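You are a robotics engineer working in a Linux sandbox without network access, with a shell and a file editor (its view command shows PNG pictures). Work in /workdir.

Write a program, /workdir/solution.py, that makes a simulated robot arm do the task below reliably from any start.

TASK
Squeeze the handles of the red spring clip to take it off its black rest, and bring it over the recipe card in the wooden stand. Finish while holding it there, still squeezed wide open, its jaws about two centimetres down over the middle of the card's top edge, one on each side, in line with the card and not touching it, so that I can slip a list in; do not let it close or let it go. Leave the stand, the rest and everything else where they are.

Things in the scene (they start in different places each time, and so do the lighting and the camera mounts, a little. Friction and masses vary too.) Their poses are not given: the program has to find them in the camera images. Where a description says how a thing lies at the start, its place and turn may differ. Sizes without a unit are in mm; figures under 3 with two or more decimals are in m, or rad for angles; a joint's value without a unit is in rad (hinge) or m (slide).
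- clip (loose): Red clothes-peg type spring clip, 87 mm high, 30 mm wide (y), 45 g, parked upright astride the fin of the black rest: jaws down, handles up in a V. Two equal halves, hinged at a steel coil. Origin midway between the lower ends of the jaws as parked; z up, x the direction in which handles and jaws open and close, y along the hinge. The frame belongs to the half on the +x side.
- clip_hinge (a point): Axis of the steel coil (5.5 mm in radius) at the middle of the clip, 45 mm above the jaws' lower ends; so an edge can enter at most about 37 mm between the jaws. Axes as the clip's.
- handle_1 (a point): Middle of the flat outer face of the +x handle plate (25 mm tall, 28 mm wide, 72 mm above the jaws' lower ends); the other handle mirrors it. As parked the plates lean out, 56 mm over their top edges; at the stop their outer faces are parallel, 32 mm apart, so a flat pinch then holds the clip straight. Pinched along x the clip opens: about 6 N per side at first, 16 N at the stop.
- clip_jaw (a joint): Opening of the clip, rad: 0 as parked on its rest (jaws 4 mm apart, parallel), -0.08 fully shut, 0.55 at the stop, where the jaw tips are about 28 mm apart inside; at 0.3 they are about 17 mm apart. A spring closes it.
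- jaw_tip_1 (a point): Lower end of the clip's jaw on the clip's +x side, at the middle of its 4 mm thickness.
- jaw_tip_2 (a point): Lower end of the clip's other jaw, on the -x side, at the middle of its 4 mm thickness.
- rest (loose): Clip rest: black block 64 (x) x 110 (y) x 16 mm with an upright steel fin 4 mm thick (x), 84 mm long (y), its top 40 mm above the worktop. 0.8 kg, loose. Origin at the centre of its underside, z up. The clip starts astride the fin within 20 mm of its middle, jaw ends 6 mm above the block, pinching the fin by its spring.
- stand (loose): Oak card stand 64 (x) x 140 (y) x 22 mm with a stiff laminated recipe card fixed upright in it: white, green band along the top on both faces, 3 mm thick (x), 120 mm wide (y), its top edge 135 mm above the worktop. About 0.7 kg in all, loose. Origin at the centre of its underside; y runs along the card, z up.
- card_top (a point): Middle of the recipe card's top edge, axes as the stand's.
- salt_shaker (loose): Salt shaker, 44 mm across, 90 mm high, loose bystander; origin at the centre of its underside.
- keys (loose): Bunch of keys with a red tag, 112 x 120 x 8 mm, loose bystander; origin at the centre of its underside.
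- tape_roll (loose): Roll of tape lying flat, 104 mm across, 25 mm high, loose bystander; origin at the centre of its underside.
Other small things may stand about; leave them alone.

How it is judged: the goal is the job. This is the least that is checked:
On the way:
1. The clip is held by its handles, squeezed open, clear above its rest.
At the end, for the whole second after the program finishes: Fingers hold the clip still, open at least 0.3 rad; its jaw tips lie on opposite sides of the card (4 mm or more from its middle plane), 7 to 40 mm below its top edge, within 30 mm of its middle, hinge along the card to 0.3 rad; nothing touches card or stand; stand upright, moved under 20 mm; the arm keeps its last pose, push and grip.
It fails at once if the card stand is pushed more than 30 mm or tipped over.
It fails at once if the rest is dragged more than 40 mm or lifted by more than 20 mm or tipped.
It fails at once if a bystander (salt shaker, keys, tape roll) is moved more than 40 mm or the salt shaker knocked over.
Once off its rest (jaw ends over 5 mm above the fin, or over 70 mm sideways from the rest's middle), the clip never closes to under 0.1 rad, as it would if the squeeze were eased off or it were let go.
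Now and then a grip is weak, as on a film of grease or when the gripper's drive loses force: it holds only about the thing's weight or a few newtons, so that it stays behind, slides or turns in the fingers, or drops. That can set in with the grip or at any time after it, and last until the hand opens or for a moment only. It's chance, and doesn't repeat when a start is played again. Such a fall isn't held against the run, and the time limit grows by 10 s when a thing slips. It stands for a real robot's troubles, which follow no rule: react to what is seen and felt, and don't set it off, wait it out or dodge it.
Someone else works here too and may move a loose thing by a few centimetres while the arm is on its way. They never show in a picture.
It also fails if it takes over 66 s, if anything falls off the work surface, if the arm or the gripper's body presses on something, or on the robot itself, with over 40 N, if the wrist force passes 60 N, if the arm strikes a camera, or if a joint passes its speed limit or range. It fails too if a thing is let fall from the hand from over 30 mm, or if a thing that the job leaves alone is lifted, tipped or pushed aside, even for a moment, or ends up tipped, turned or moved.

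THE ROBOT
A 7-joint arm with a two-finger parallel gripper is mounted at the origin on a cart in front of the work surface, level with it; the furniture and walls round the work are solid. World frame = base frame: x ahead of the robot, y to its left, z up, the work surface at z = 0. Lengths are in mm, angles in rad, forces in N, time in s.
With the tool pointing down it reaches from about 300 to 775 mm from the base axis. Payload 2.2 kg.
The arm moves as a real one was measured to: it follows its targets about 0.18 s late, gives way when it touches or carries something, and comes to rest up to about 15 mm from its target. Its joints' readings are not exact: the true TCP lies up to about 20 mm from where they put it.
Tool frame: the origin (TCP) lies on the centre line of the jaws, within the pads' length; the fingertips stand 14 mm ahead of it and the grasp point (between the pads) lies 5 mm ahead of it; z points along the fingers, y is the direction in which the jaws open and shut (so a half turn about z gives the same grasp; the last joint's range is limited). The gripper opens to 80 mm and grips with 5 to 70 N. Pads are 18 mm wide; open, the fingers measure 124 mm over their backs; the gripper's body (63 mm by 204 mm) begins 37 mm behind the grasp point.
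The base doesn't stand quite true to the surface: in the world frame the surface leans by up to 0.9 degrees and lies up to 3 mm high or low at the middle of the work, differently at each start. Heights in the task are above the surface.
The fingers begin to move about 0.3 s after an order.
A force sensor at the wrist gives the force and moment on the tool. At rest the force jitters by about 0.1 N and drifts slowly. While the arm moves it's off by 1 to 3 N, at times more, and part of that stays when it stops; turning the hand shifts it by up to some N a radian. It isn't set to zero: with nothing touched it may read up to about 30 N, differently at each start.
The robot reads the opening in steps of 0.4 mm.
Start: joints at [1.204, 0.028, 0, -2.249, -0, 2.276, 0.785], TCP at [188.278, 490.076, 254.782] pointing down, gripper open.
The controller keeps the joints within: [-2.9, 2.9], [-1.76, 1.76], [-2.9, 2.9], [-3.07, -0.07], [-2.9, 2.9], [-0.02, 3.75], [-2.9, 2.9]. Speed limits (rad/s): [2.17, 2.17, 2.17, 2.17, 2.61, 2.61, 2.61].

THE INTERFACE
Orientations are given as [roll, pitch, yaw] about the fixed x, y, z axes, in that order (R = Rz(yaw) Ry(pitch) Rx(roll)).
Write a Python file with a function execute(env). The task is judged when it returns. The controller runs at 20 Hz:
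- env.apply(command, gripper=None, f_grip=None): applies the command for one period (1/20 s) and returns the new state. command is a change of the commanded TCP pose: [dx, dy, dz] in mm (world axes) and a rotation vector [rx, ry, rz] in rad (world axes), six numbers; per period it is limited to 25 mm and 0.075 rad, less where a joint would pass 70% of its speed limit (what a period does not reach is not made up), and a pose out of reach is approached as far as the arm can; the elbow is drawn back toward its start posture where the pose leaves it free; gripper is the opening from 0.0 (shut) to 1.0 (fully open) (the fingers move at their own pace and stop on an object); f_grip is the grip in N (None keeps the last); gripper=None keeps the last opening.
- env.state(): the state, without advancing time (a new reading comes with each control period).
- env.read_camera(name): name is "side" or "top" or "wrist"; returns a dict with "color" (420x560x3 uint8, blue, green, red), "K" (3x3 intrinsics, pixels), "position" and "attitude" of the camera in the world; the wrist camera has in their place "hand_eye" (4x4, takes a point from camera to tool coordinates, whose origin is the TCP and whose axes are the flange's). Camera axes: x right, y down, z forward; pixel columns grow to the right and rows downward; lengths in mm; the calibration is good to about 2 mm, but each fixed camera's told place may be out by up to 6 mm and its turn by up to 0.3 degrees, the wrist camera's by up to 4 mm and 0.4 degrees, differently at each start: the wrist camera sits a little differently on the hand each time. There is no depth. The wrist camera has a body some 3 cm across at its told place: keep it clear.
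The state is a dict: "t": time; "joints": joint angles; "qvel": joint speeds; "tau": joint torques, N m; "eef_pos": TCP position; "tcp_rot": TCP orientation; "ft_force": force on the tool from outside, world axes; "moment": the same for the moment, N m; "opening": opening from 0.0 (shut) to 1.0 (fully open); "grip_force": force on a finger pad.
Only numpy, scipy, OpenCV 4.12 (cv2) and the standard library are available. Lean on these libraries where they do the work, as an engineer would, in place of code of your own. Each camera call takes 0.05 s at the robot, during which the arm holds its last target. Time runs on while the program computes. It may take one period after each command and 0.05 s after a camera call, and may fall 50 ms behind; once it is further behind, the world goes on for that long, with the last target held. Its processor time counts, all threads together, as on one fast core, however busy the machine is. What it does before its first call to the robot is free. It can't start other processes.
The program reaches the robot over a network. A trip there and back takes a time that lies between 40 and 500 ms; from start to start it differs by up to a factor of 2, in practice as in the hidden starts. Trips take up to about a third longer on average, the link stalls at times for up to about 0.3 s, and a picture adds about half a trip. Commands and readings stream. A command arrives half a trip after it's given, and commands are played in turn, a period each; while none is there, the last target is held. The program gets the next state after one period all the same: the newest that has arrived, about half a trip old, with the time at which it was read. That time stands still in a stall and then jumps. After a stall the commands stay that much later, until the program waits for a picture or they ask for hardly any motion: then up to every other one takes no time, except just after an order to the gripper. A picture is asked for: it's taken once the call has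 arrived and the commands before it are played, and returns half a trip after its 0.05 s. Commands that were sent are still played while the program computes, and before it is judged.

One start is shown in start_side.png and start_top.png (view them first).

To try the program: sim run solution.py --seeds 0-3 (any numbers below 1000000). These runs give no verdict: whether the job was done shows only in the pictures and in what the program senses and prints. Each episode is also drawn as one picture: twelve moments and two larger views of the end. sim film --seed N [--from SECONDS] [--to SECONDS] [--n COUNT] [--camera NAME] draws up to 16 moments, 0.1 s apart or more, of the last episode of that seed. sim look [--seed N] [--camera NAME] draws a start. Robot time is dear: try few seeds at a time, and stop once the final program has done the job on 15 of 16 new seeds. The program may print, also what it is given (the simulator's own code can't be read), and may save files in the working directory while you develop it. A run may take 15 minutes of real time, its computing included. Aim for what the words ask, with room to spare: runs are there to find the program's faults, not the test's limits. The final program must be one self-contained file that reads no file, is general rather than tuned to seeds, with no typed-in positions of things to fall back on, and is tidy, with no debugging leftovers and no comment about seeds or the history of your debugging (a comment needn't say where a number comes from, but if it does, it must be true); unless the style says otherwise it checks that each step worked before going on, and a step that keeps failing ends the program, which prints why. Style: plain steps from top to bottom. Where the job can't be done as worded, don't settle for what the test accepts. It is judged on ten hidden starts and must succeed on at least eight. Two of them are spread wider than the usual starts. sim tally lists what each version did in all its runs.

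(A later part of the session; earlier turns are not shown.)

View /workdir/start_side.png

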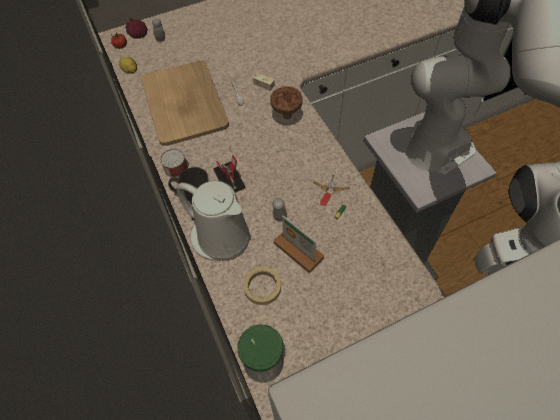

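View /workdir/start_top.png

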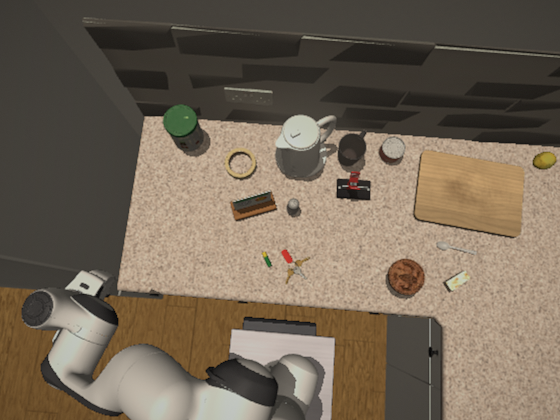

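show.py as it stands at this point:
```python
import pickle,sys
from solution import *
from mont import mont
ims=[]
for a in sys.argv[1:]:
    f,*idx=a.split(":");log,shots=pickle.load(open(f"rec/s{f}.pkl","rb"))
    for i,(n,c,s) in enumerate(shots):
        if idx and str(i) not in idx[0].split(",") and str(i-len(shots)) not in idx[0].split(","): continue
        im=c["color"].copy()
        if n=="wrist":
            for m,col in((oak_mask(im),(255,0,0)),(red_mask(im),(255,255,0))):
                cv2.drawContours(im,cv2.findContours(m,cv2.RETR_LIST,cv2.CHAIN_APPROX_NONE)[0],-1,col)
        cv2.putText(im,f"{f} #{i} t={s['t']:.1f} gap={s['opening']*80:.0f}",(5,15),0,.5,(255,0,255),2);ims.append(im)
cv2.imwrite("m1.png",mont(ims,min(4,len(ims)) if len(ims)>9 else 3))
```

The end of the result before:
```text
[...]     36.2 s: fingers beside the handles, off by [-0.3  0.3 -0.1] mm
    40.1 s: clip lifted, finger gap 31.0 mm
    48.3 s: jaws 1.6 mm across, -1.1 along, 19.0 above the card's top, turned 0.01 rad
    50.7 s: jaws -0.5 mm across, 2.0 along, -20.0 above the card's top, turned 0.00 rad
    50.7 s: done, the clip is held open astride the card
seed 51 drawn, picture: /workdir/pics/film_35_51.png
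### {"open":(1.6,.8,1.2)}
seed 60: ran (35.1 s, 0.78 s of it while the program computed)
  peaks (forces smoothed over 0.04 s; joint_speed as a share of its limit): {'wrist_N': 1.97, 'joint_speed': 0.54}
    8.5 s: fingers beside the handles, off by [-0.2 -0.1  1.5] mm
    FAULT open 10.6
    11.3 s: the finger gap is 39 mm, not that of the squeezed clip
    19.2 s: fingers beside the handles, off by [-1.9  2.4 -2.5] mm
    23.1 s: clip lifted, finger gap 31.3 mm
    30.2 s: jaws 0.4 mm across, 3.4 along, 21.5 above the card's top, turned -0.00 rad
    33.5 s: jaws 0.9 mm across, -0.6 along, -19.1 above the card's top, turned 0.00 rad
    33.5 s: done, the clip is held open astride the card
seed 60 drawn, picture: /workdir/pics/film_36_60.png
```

View /workdir/pics/film_35_51.png

```bash
cd /workdir; python3 show.py 51_1:6,7,9,11,12,-1 63_1:4,-5,-1; cat solution.py
```

View /workdir/m1.png

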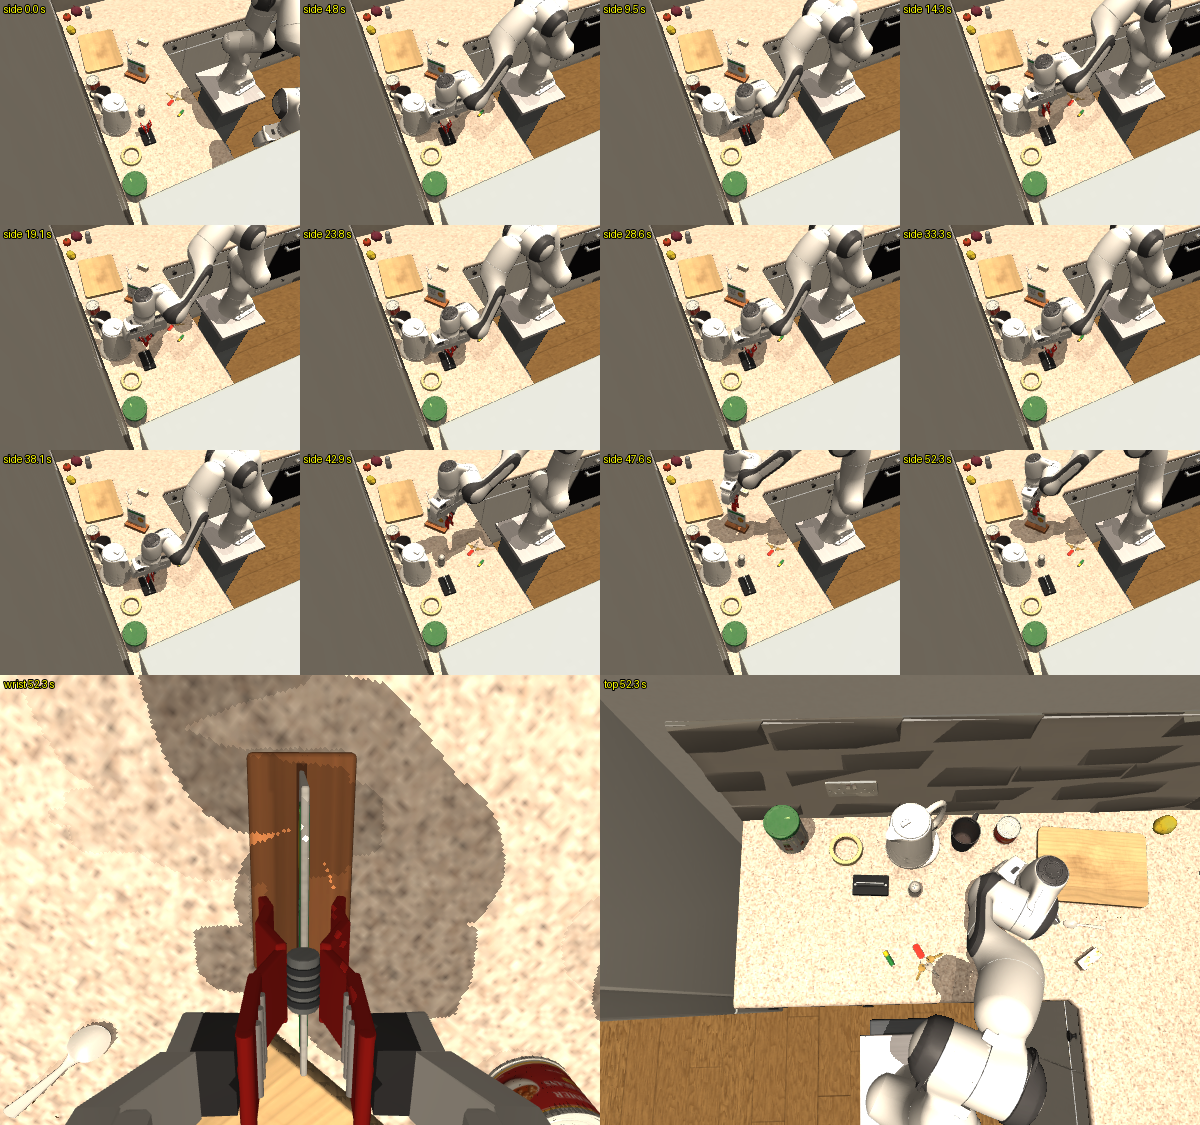

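```text
"""Take the red spring clip off its rest and hold it, wide open, astride the recipe card.

The top camera finds the rest and the stand roughly. All fine positioning comes from fitting
their known shapes to outlines in the wrist camera, so errors in the joint readings cancel.
Poses are 4x4 matrices, lengths in mm. The clip's frame is at its hinge, the card's at the
middle of its top edge; both have x across and z up.
"""
from collections import namedtuple

import cv2
import numpy as np
from scipy.optimize import least_squares
from scipy.spatial.transform import Rotation
from scipy.special import ndtr

PERIOD = 0.05
LAG = 0.55              # s from giving a command to reading its effect
TRIES = 4

GRIP_FORCE = 45.0
WIDE_OPEN = 0.55        # clip's jaw angle at its stop
SQUEEZED = (28.0, 35.0)  # finger gap on a clip that is at its stop
HINGE_PARKED = 67.0     # height of the hinge above the worktop
GRASP_HEIGHT = 38.0     # TCP above the hinge: the pads meet the handles' top edges
JAW_LENGTH = 42.5       # open jaws' ends below the hinge
CARD_HEIGHT = 135.0
DEPTH = 20.0            # jaws' ends below the card's top edge at the end
TRAVEL_HEIGHT = 295.0   # TCP height for crossing the worktop
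TOUCH = 6.0             # N of force change that counts as contact


class Failure(Exception):
    """A step did not work; the message says why."""


class Unseen(Failure):
    """A thing is not in the picture where it was expected."""


class Slip(Failure):
    """The fingers no longer hold the clip as they should."""


# ---------------------------------------------------------------- geometry

def frame(position=(0, 0, 0), rpy=(0, 0, 0)):
    pose = np.eye(4)
    pose[:3, :3] = Rotation.from_euler("xyz", rpy).as_matrix()
    pose[:3, 3] = position
    return pose


def shifted(pose, change):
    """The pose after a translation and a rotation vector, both in its parent's axes."""
    pose = pose.copy()
    pose[:3, 3] += change[:3]
    pose[:3, :3] = cv2.Rodrigues(np.array(change[3:], float))[0] @ pose[:3, :3]
    return pose


def difference(to, start):
    """The change that shifts `start` onto `to`."""
    turn = Rotation.from_matrix(to[:3, :3] @ start[:3, :3].T).as_rotvec()
    return np.r_[to[:3, 3] - start[:3, 3], turn]


def raised(pose, height):
    return shifted(pose, (0, 0, height, 0, 0, 0))


def heading(pose):
    """Direction of a pose's y axis over the worktop."""
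    return np.arctan2(pose[1, 1], pose[0, 1])


def azimuth(pose):
    return np.arctan2(pose[1, 3], pose[0, 3])


def wrapped(angle):
    return (angle + np.pi) % (2 * np.pi) - np.pi


def box(xs, ys, zs):
    return np.array([(x, y, z) for x in xs for y in ys for z in zs], float)


HALF_TURN = frame(rpy=(0, 0, np.pi))
HAND_DOWN = frame(rpy=(np.pi, 0, np.pi / 2))    # tool axes over a thing: fingers open along its x
HELD = np.linalg.inv(HAND_DOWN) @ frame((0, 0, -GRASP_HEIGHT - 6))  # squeezing draws it down
PAD_CORNERS = np.array([(9.0, -40.0, 14.0), (9.0, 40.0, 14.0)])
# As they show by colour: the block's rounded edges look narrower, the card a little thicker.
STAND = box((-31.4, 31.4), (-69.4, 69.4), (-CARD_HEIGHT, 22 - CARD_HEIGHT))
CARD = box((-1.8, 1.8), (-60, 60), (22 - CARD_HEIGHT, 0))
# One half of the parked clip as a chain of plates: (x, z) joints, then (width, thickness).
CLIP_JOINTS = np.array([(4, -45), (4, -34), (10, -19.5), (7.6, 0), (19.1, 14.3), (26.6, 40.8)])
CLIP_PLATES = ((30, 4), (30, 4), (30, 4), (25.5, 4), (28, 3))


def clip_shape(jaw_angle):
    """The corners of each of the clip's plates."""
    swing = frame(rpy=(0, -jaw_angle / 2, 0))[:3, :3]
    plates = []
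    for a, b, (width, thickness) in zip(CLIP_JOINTS, CLIP_JOINTS[1:], CLIP_PLATES):
        out = np.array([b[1] - a[1], a[0] - b[0]]) * thickness / 2 / np.linalg.norm(b - a)
        corners = np.array([(x, y, z) for x, z in (a - out, a + out, b - out, b + out)
                            for y in (-width / 2, width / 2)]) @ swing.T
        plates += [corners, corners * (-1, 1, 1)]
    return plates


# ---------------------------------------------------------------- seeing

View = namedtuple("View", "image K camera tool")        # camera and tool: poses in the world
Patch = namedtuple("Patch", "mask solids cover")        # a colour, its shapes, what hides them


def project(K, pose, points):
    """Pixels of points given in a frame that has `pose` in the camera."""
    q = (points @ pose[:3, :3].T + pose[:3, 3]) @ K.T
    return q[:, :2] / np.maximum(q[:, 2:], 1.0)


def grown(mask, size):
    return cv2.dilate(mask, np.ones((size, size), np.uint8))


def worktop_colour(image):
    """The typical colour of the picture's brighter half, leaving out burnt-out pixels."""
    pixels = image[::4, ::4].reshape(-1, 3).astype(np.float32)
    peak = pixels.max(axis=1)
    pixels = pixels[peak <= max(250, np.percentile(peak, 10))]
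    return np.median(pixels[pixels[:, 0] >= np.median(pixels[:, 0])], axis=0)


def tints(image):
    """Log brightness, red over green and green over blue, all relative to the worktop."""
    b, g, r = cv2.split(np.log((image.astype(np.float32) + 8) / (worktop_colour(image) + 8)))
    return g, r - g, g - b


def crisp(rough, strength):
    """A rough colour mask with its edge moved to where `strength` has fallen to half."""
    rough = cv2.morphologyEx(rough.astype(np.uint8), cv2.MORPH_OPEN, np.ones((3, 3), np.uint8))
    inner = cv2.erode(rough, np.ones((5, 5), np.uint8))
    return (strength > 0.5 * grown(strength, 5)) & grown(rough, 5) | inner


def red_mask(image):
    b, g, r = cv2.split(cv2.GaussianBlur(image.astype(np.float32), (3, 3), 0.7))
    warm, yellow = r - g, np.maximum(g - b, 0)
    mask = crisp((warm > 2.5 * yellow + 8) & (r > 1.3 * g), warm - 1.3 * yellow)
    return cv2.morphologyEx(mask, cv2.MORPH_CLOSE, np.ones((1, 9), np.uint8))


def oak_mask(image):
    _, warm, yellow = tints(image)
    b, _, r = cv2.split(image.astype(np.float32))
    blue, _, red = worktop_colour(image)
    return crisp(cv2.blur(np.minimum(1.3 * warm, yellow), (3, 3)) > 0.15, r - b * red / blue)


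def best_rectangle(evidence, length, width, cell, rim_weight, weight=1.0):
    """Cell, direction and score of the rectangle fullest of evidence and barest around it."""
    u, v = np.meshgrid(*[np.arange(-25, 26) * cell] * 2)
    angles = np.arange(24) * np.pi / 24
    scores = []
    for a in angles:
        outside = np.maximum(abs(u * np.cos(a) + v * np.sin(a)) - length / 2,
                             abs(v * np.cos(a) - u * np.sin(a)) - width / 2)
        body, rim = outside < 0, (outside > 2) & (outside < 18)
        kernel = body / body.sum() - rim_weight * rim / rim.sum()
        scores.append(weight * cv2.filter2D(evidence, -1, kernel.astype(np.float32),
                                            borderType=cv2.BORDER_REPLICATE))
    k, row, column = np.unravel_index(np.argmax(scores), np.shape(scores))
    return np.array([column, row]), angles[k], scores[k][row, column]


def survey(picture):
    """Rough poses of the parked clip and of the card from the top camera."""
    cell, corner, size = 4.0, np.array([280.0, -470.0]), (138, 250)
    to_plane = np.array([[cell, 0, corner[0]], [0, cell, corner[1]], [0, 0, 20.0]])
    to_plane[:, 2] -= picture["position"]
    to_image = picture["K"] @ frame(rpy=picture["attitude"])[:3, :3].T @ to_plane
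    plan = cv2.warpPerspective(picture["color"], to_image, size,
                               flags=cv2.WARP_INVERSE_MAP | cv2.INTER_LINEAR)
    light, warm, yellow = tints(plan)
    red = np.clip((warm - np.maximum(yellow, 0) - 0.15) / 0.25, 0, 1)
    oak = np.clip((np.minimum(1.2 * warm, yellow) - 0.05) / 0.12, 0, 1)
    dark = np.clip((-light - 0.2) / 0.6, 0, 1)
    rest = best_rectangle(dark, 110, 64, cell, 1.0, np.clip(cv2.blur(red, (17, 17)) / 0.06, 0, 1))
    stand = best_rectangle(oak, 140, 64, cell, 3.0)
    poses = []
    for name, (place, angle, score), height in (("clip", rest, HINGE_PARKED),
                                                ("stand", stand, CARD_HEIGHT)):
        if score < 0.15:
            raise Failure(f"the top camera does not show the {name}")
        poses.append(frame((*(corner + cell * place), height), (0, 0, angle - np.pi / 2)))
    return poses


def mounted_camera(picture):
    """The wrist camera's pose on the hand, corrected by where it sees the open finger pads."""
    K, told = picture["K"], picture["hand_eye"]
    light = np.log(picture["color"].max(axis=2).astype(np.float32) + 10)
    corner = np.zeros((20, 36), np.float32)     # brighter above the left pad and beside it
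    corner[:6, :28] += 1 / 168
    corner[6:10, :28] -= 1 / 112
    corner[6:, 30:] += 1 / 84
    corner[6:, 26:30] -= 1 / 56
    seen = []
    for (u, v), kernel, inset in zip(project(K, np.linalg.inv(told), PAD_CORNERS),
                                     (corner, corner[:, ::-1].copy()), (30, 6)):
        left, top = int(u) - 28 - inset, int(v) - 34
        score = cv2.matchTemplate(light[top:top + 76, left:left + 92], kernel, cv2.TM_CCORR)
        column, row = cv2.minMaxLoc(score)[3]
        seen.append((left + column + inset - 0.5, top + row + 5.5))

    def misfit(shift):
        camera = shifted(told, (*shift, 0, 0, 0))
        return np.r_[(project(K, np.linalg.inv(camera), PAD_CORNERS) - seen).ravel(), shift / 3]

    shift = least_squares(misfit, np.zeros(3)).x
    return shifted(told, (*shift, 0, 0, 0)) if abs(shift).max() < 7 else told


def drawn(view, pose, patch):
    """The mask that a patch would give at this pose."""
    mask = np.zeros(view.image.shape[:2], np.uint8)
    in_camera = np.linalg.inv(view.camera) @ pose
    for value, solids in ((1, patch.solids), (0, patch.cover)):
        for corners in solids:
            pixels = np.round(project(view.K, in_camera, corners)).astype(np.int32)
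            cv2.fillConvexPoly(mask, cv2.convexHull(pixels), value)
    return mask


def hull_distance(pixels, corners):
    """Signed distance of pixels from the convex hull of `corners`, positive outside."""
    hull = corners[cv2.convexHull(corners.astype(np.float32), returnPoints=False)[:, 0]]
    edges = np.roll(hull, -1, axis=0) - hull
    normals = edges[:, ::-1] * (1, -1) / (np.linalg.norm(edges, axis=1, keepdims=True) + 1e-9)
    return (normals @ pixels.T - (normals * hull).sum(axis=1, keepdims=True)).max(axis=0)


def slide_onto(view, pose, patch, reach=80.0):
    """Move a pose sideways, by up to `reach`, to where its shape covers the colour best."""
    in_camera = np.linalg.inv(view.camera) @ pose
    depth = (np.vstack(patch.solids).mean(axis=0) @ in_camera[2, :3]) + in_camera[2, 3]
    margin = int(reach * view.K[0, 0] / depth / 4) + 1
    shape, colour = (cv2.resize(m.astype(np.float32), None, fx=0.25, fy=0.25,
                                interpolation=cv2.INTER_AREA)
                     for m in (drawn(view, pose, patch), patch.mask))
    colour = cv2.copyMakeBorder(colour, *[margin] * 4, cv2.BORDER_CONSTANT)
    score = cv2.matchTemplate(colour, 2 * shape - grown(shape, 9), cv2.TM_CCORR)
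    step = (np.array(cv2.minMaxLoc(score)[3]) - margin) * 4 * depth / view.K[0, 0]
    level = np.linalg.solve(view.camera[:2, :2].T, step)
    return shifted(pose, (*level, 0, 0, 0, 0))


def fit_pose(view, guess, patch, spread, hidden=0):
    """Fit a shape to the outline of its colour, from coarse to fine.

    `spread` is how far the guess may be out, along and about its own axes; `hidden` masks
    the part of the picture to ignore. Returns the pose and the overlap of shape and colour.
    """
    base = np.linalg.inv(view.camera) @ guess
    shown = np.ones_like(patch.mask) - hidden

    def inside(pixels, in_camera, solids, blur):
        away = [hull_distance(pixels, project(view.K, in_camera, corners)) for corners in solids]
        return ndtr(-np.min(away, axis=0) / blur) if solids else 0.0

    def misfit(x, pixels, seen, blur):
        in_camera = base @ shifted(np.eye(4), x * spread)
        covered = inside(pixels, in_camera, patch.cover, blur)
        return np.r_[x, inside(pixels, in_camera, patch.solids, blur) * (1 - covered) - seen]

    x, pose = np.zeros(6), guess
    for blur, count in ((6.0, 400), (2.5, 500), (1.0, 900)):
        edges = cv2.morphologyEx(drawn(view, pose, patch), cv2.MORPH_GRADIENT, np.ones((3, 3)))
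        near = np.argwhere(grown(edges, int(4 * blur) + 1) & shown)
        rows, columns = near[np.random.default_rng(0).permutation(len(near))[:count]].T
        seen = cv2.GaussianBlur(patch.mask.astype(np.float32), None, blur)[rows, columns]
        x = least_squares(misfit, x, args=(np.c_[columns, rows], seen, blur),
                          max_nfev=10, ftol=1e-3).x
        pose = guess @ shifted(np.eye(4), x * spread)
    shape = drawn(view, pose, patch) & shown
    colour = patch.mask & grown(shape, 21) & shown
    return pose, (shape & colour).sum() / max((shape | colour).sum(), 1)


def best_fit(view, guesses, patch, spread, good, hidden=0):
    """Fit from one guess after another until the overlap is good; returns the best fit."""
    best = None, -1.0
    for guess in guesses:
        best = max(best, fit_pose(view, guess, patch, spread, hidden), key=lambda fit: fit[1])
        if best[1] > good:
            break
    return best


def find_parked_clip(view, guess):
    patch = Patch(red_mask(view.image), clip_shape(0.0), [])
    guesses = (slide_onto(view, guess @ frame(rpy=(0, 0, turn)), patch) for turn in (0, 0.4, -0.4))
    pose, overlap = best_fit(view, guesses, patch, (10, 10, 10, 0.02, 0.02, 0.2), 0.65)
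    if overlap < 0.55 or pose[2, 2] < 0.96 or abs(pose[2, 3] - guess[2, 3]) > 35:
        raise Unseen(f"the wrist camera does not show the clip upright (overlap {overlap:.2f})")
    return pose


def find_held_clip(view, guess, jaw_angle=WIDE_OPEN):
    """The clip's pose in the tool frame. It can only slide and turn between the pads."""
    patch = Patch(red_mask(view.image), clip_shape(jaw_angle), [])
    guesses = (view.tool @ frame((0, 0, down), (0, turn, 0)) @ guess
               for down, turn in ((0, 0), (10, 0), (3, 0.2), (3, -0.2)))
    pose, overlap = best_fit(view, guesses, patch, (1, 6, 6, 0.15, 0.03, 0.01), 0.75)
    if overlap < 0.6:
        raise Slip(f"the clip is not in the fingers as it should be (overlap {overlap:.2f})")
    return np.linalg.inv(view.tool) @ pose


def find_card(view, guess, held, spread):
    """The card's pose from the outline of the oak block and the gap the card leaves in it."""
    hidden = grown(drawn(view, view.tool @ held, Patch(None, clip_shape(WIDE_OPEN), [])), 9)
    hidden[310:] = 1
    patch = Patch(oak_mask(view.image), [STAND], [CARD])
    guesses = (slide_onto(view, guess @ frame(rpy=(0, 0, turn)), patch) for turn in (0, 0.3, -0.3))
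    pose, overlap = best_fit(view, guesses, patch, spread, 0.88, hidden)
    if overlap < 0.7:
        raise Unseen(f"the wrist camera does not show the stand (overlap {overlap:.2f})")
    return pose


# ---------------------------------------------------------------- moving

LINKS = ((0, 333, 0), (0, 0, -1), (0, 316, 1), (82.5, 0, 1), (-82.5, 384, -1), (0, 0, 1), (88, 0, 1))
# The arm's springiness and friction, fitted to its torque readings; torques in N m.
JOINT_STIFFNESS = np.diag([40.0, 35, 50, 23, 37, 25, 11])
TOOL_STIFFNESS = np.diag([330e-6] * 3 + [13.0] * 3)
FRICTION = np.array([0.4, 1.3, 0.4, 1.4, 0.85, 0.55, 0.5])


def jacobian(joints, point):
    """Motion of a point on the hand per joint. LINKS: offset, length, twist in quarter turns."""
    pose, columns = np.eye(4), []
    for (offset, length, twist), angle in zip(LINKS, joints):
        c, s = 1 - abs(twist), twist
        cq, sq = np.cos(angle), np.sin(angle)
        pose = pose @ [[cq, -sq, 0, offset], [sq * c, cq * c, -s, -s * length],
                       [sq * s, cq * s, c, c * length], [0, 0, 0, 1]]
        columns.append(np.r_[np.cross(pose[:3, 2], point - pose[:3, 3]), pose[:3, 2]])
    return np.transpose(columns)


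class Arm:
    """Streams poses to the robot and trims away the error that joint friction leaves."""

    def __init__(self, env):
        self.env = env
        self.state = env.state()
        self.target = self.sent = self.pose
        self.trim = np.zeros(6)
        self.lead = np.zeros(6)
        self.hand_eye = None
        self.holding = False

    @property
    def pose(self):
        return frame(self.state["eef_pos"], self.state["tcp_rot"])

    @property
    def gap(self):
        return 80.0 * self.state["opening"]

    def step(self, trim_axes=0.0, **gripper):
        """One control period. Returns the error at the fingers, or at the held clip's jaws."""
        error = difference(self.target, self.pose)
        motion = jacobian(self.state["joints"], self.state["eef_pos"])
        wanted = np.clip(np.linalg.pinv(motion) @ error / 0.003, -1, 1)
        stiffness = JOINT_STIFFNESS + motion.T @ TOOL_STIFFNESS @ motion
        self.lead += 0.5 * (motion @ np.linalg.solve(stiffness, 0.75 * FRICTION * wanted) - self.lead)
        most = np.repeat([4.0, 0.02], 3)
        self.trim += 0.7 * PERIOD * np.clip(error, -most, most) * trim_axes
        self.trim = np.clip(self.trim, -4 * most, 4 * most)
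        command = shifted(self.target, self.trim + self.lead)
        self.state = self.env.apply(difference(command, self.sent), **gripper)
        self.sent = command
        if self.holding and not SQUEEZED[0] < self.gap < SQUEEZED[1]:
            self.holding = False
            raise Slip(f"the finger gap is {self.gap:.0f} mm, not that of the squeezed clip")
        point = frame((0, 0, 80 if self.holding else 0))
        return difference(self.target @ point, self.pose @ point)

    def last_joint_at(self, goal):
        return wrapped(self.state["joints"][6] + azimuth(goal) - azimuth(self.pose)
                       - heading(goal) + heading(self.pose))

    def facing(self, thing):
        """A thing's pose or its half turn, whichever suits the hand above it better."""
        def cost(pose):
            hand = pose @ HAND_DOWN
            joint = self.last_joint_at(hand)
            camera_at_back = hand[0, 0] * np.clip((hand[0, 3] - 520) / 50, 0, 2)
            return abs(joint - self.state["joints"][6]) + camera_at_back + 100 * (abs(joint) > 2.55)
        return min((thing, thing @ HALF_TURN), key=cost)

    def path(self, goal, speed, via=None):
        """Poses a period apart from the target to `goal`, bowed toward the point `via`."""
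        start = self.target
        a, c = start[:3, 3], goal[:3, 3]
        b = (a + c) / 2 if via is None else np.array(via)
        joint_turn = self.last_joint_at(goal) - self.last_joint_at(start)
        turn = azimuth(goal) - azimuth(start) - joint_turn
        tilt = difference(goal, shifted(start, (0, 0, 0, 0, 0, turn)))[3:]
        duration = 1.5 * max((np.linalg.norm(b - a) + np.linalg.norm(c - b)) / speed, 0.2,
                             abs(turn) / 1.3, abs(joint_turn) / 1.4, np.linalg.norm(tilt) / 0.6)
        for t in np.linspace(0, 1, int(duration / PERIOD) + 1)[1:]:
            s = t * t * (3 - 2 * t)
            move = 2 * s * (1 - s) * (b - a) + s * s * (c - a)
            yield shifted(shifted(start, (*move, 0, 0, s * turn)), (0, 0, 0, *(s * tilt)))
        for _ in range(int(LAG / PERIOD)):
            yield goal

    def move(self, goal, speed=200.0, via=None):
        for self.target in self.path(goal, speed, via):
            self.step()

    def place(self, goal, speed, tolerance):
        """Move gently to `goal` and trim until within `tolerance` along the tool's axes.

        On touching something, stops and returns the force felt; otherwise returns None.
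        """
        free, trim = self.state["ft_force"], self.trim.copy()
        travelled = abs(difference(goal, self.target)) > (5, 5, 5, 0.03, 0.03, 0.03)
        allowed = np.r_[tolerance, 0.025, 0.025, 0.025]
        path = list(self.path(goal, speed))
        calm = 0
        for period, self.target in enumerate(path + [goal] * int(3.0 / PERIOD)):
            arrived = period >= len(path)
            error = self.step(float(calm == 0) if arrived else ~travelled)
            push = self.state["ft_force"] - free
            if np.linalg.norm(push) > TOUCH:
                self.target, self.trim = self.pose, trim
                return push
            within = (abs(error.reshape(2, 3) @ goal[:3, :3]).ravel() < allowed).all()
            calm = calm + 1 if within else 0
            if arrived and calm >= 5:
                break
        return None

    def wait(self, seconds):
        for _ in range(int(seconds / PERIOD)):
            self.step()

    def squeeze(self):
        for _ in range(int(2.5 / PERIOD)):
            self.step(gripper=0.0, f_grip=GRIP_FORCE)
            if self.gap < SQUEEZED[1] and self.state["grip_force"] > 0.7 * GRIP_FORCE:
                break
        self.holding = True
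        self.wait(0.2)

    def open_hand(self):
        self.holding = False
        for _ in range(int(2.5 / PERIOD)):
            self.step(gripper=1.0)
            if self.gap > 76:
                return
        raise Failure("the fingers do not open")

    def look(self):
        picture = self.env.read_camera("wrist")
        self.state = self.env.state()
        if self.hand_eye is None:
            self.hand_eye = mounted_camera(picture)
        return View(picture["color"], picture["K"], self.pose @ self.hand_eye, self.pose)


# ---------------------------------------------------------------- the job

def report(arm, text):
    print(f"{arm.state['t']:.1f} s: {text}")


def at_height(pose, height):
    return raised(pose, height - pose[2, 3])


def distance(a, b):
    """Between two poses, over the worktop."""
    return np.linalg.norm(a[:2, 3] - b[:2, 3])


def grasp_of(clip):
    return clip @ frame((0, 0, GRASP_HEIGHT)) @ HAND_DOWN


def hand_for(card, held, depth):
    """The tool pose that has the jaws' ends `depth` below the card's top edge."""
    return card @ frame((0, 0, JAW_LENGTH - depth)) @ np.linalg.inv(held)


def travel(arm, goal):
    """Rise, then cross to `goal` on an arc that keeps away from the back of the worktop."""
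    arm.move(at_height(arm.target, max(arm.target[2, 3], TRAVEL_HEIGHT - 50)))
    middle = (arm.target[:2, 3] + goal[:2, 3]) / 2
    arm.move(goal, 300, via=(min(middle[0], 450), middle[1], TRAVEL_HEIGHT + 20))


def search(arm, find):
    """Apply `find` to a wrist picture, backing off for a wider view if it sees nothing."""
    for _ in range(2):
        try:
            return find(arm.look())
        except Unseen as unseen:
            report(arm, unseen)
            arm.move(raised(arm.target, 25))
    return find(arm.look())


def reach_clip(arm, clip):
    """From above it, put the open fingers on either side of the handles. Returns its pose."""
    clip = search(arm, lambda view: find_parked_clip(view, clip))
    lean = np.zeros(6)      # away from a neighbour that the hand's body has brushed
    for _ in range(TRIES + 1):
        arm.place(raised(shifted(grasp_of(clip), lean), 45), 200, (4, 3, 6))
        expected, clip = clip, search(arm, lambda view: find_parked_clip(view, clip))
        if distance(clip, expected) > 6:
            report(arm, "the clip is not where it was")
            continue
        push = arm.place(shifted(grasp_of(clip), lean), 60, (2.5, 1.5, 1.5))
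        if push is None:
            clip = search(arm, lambda view: find_parked_clip(view, clip))
            error = (np.linalg.inv(shifted(grasp_of(clip), lean)) @ arm.pose)[:3, 3]
            report(arm, f"fingers beside the handles, off by {error.round(1)} mm")
            if (abs(error) < (5, 3, 4)).all():
                return clip
        else:
            report(arm, f"felt {push.round(1)} N on the way down to the clip")
            x, y, _ = push / np.linalg.norm(push)
            if np.hypot(x, y) > 0.4 and np.linalg.norm(lean[:2]) < 5:
                lean += np.array([3 * x, 3 * y, 0, -0.08 * y, 0.08 * x, 0]) / np.hypot(x, y)
        arm.move(at_height(arm.target, grasp_of(clip)[2, 3] + 45))
    raise Failure("could not line the fingers up with the handles")


def check_hold(view, held):
    """The clip's pose in the hand, and whether it has shifted since it was `held`."""
    now = find_held_clip(view, held)
    along, _, down = (now @ np.linalg.inv(HELD))[:3, 3]
    if down > 9 or abs(along) > 12:
        raise Slip("the clip has slid to the edge of the pads")
    change = difference(now, held)
    return now, np.linalg.norm(change[:3]) > 2.0 or np.linalg.norm(change[3:]) > 0.05


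def take_clip(arm):
    """Squeeze the clip and lift it clear. Returns its pose in the tool frame."""
    arm.squeeze()
    held, _ = check_hold(arm.look(), HELD)
    if arm.place(raised(arm.target, 45), 70, (8, 8, 8)) is not None:
        raise Slip("the clip caught on something as it was lifted")
    held, slid = check_hold(arm.look(), held)
    if slid:
        raise Slip("the clip slid as it was lifted")
    report(arm, f"clip lifted, finger gap {arm.gap:.1f} mm")
    return held


def carry_to_card(arm, card, held):
    """Carry the clip to well above the card. Returns the card's pose and the clip's."""
    travel(arm, at_height(card @ HAND_DOWN, TRAVEL_HEIGHT))

    def find(view):
        now, _ = check_hold(view, held)
        return find_card(view, card, now, (15, 15, 15, 0.015, 0.015, 0.15)), now

    return search(arm, find)


def measure_jaws(arm, card, held):
    """Look again. Returns both poses, the jaws' ends in the card's frame, and if the clip slid."""
    view = arm.look()
    held, slid = check_hold(view, held)
    card = find_card(view, card, held, (5, 5, 1.5, 0.01, 0.01, 0.1))
    jaws = np.linalg.inv(card) @ view.tool @ held @ frame((0, 0, -JAW_LENGTH))
    offset = difference(jaws, np.eye(4))
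    report(arm, "jaws {:.1f} mm across, {:.1f} along, {:.1f} above the card's top, "
                "turned {:.2f} rad".format(*offset[[0, 1, 2, 5]]))
    return card, held, offset, slid


def lower_over_card(arm, card, held):
    """Line the jaws up just above the card, then lower them on either side of it."""
    for _ in range(TRIES + 1):
        arm.place(hand_for(card, held, -DEPTH), 200, (4, 2, 5))
        card, held, offset, _ = measure_jaws(arm, card, held)
        if (abs(offset[[0, 1, 5]]) > (5, 10, 0.1)).any():
            continue
        for _ in range(TRIES):
            if arm.place(hand_for(card, held, DEPTH), 45, (3, 1.5, 2)) is not None:
                report(arm, "touched something on the way down over the card")
                break
            card, held, offset, slid = measure_jaws(arm, card, held)
            error = abs(offset + (0, 0, DEPTH, 0, 0, 0))
            if (error < (2.5, 6, 4, 0.1, 0.06, 0.06)).all() and not slid:
                return
            if error[0] > 7:
                break
        arm.move(at_height(arm.target, hand_for(card, held, -DEPTH)[2, 3]))
    raise Failure("could not line the jaws up with the card")


def put_back(arm, seat):
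    """Set a badly held clip down on the rest, where it was parked. Returns where it stands."""
    if distance(arm.target, grasp_of(seat)) > 15:
        travel(arm, raised(grasp_of(seat), 130))
    jaw_angle = np.clip(WIDE_OPEN - (arm.gap - 31) / 44, -0.08, WIDE_OPEN)
    held = find_held_clip(arm.look(), HELD, jaw_angle)
    if (arm.pose @ held)[2, 3] > seat[2, 3] + 14:       # the jaws have left the fin
        if jaw_angle < 0.2:     # too far shut to go over it: stand the clip on the block
            seat = min((seat @ frame((side, 0, -6)) for side in (-23, 23)),
                       key=lambda pose: pose[0, 3])
        arm.place(raised(seat @ np.linalg.inv(held), 40), 200, (3, 1.5, 4))
    arm.place(seat @ np.linalg.inv(held), 35, (3, 3, 1.5))
    if (arm.pose @ held)[2, 3] > seat[2, 3] + 10:
        raise Failure("the grip is bad and the clip will not go back on its rest")
    return seat


def recover(arm, seat, card):
    """After a slip, get the empty hand above the clip again. Returns the clip's likely pose."""
    arm.holding = False
    arm.wait(LAG + 0.7)     # the fingers shut if they have lost the clip
    if arm.gap > 15:
        clip = put_back(arm, seat)
    else:                   # it has stayed on the fin or dropped astride the card, or is lost
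        clip = min(seat, raised(card, 6), key=lambda pose: distance(pose, arm.target))
    arm.open_hand()
    above = raised(grasp_of(clip), 100)
    if distance(arm.target, above) > 40:
        travel(arm, above)
    else:
        arm.move(at_height(arm.target, above[2, 3]))
    return clip


def execute(env):
    arm = Arm(env)
    try:
        clip, card = survey(env.read_camera("top"))
        clip = arm.facing(clip)
        above = raised(grasp_of(clip), 110)
        arm.move(above, 380, via=(400, min(above[1, 3] / 2 + 150, 250), TRAVEL_HEIGHT + 20))
        seat = reach_clip(arm, clip)
        for attempt in range(TRIES):
            try:
                if attempt:
                    reach_clip(arm, recover(arm, seat, card))
                held = take_clip(arm)
                card = arm.facing(card)
                card, held = carry_to_card(arm, card, held)
                lower_over_card(arm, card, held)
                report(arm, "done, the clip is held open astride the card")
                return
            except Slip as slip:
                report(arm, slip)
        raise Failure("the grip keeps failing")
    except Failure as failure:
        report(arm, f"stopped: {failure}")
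```

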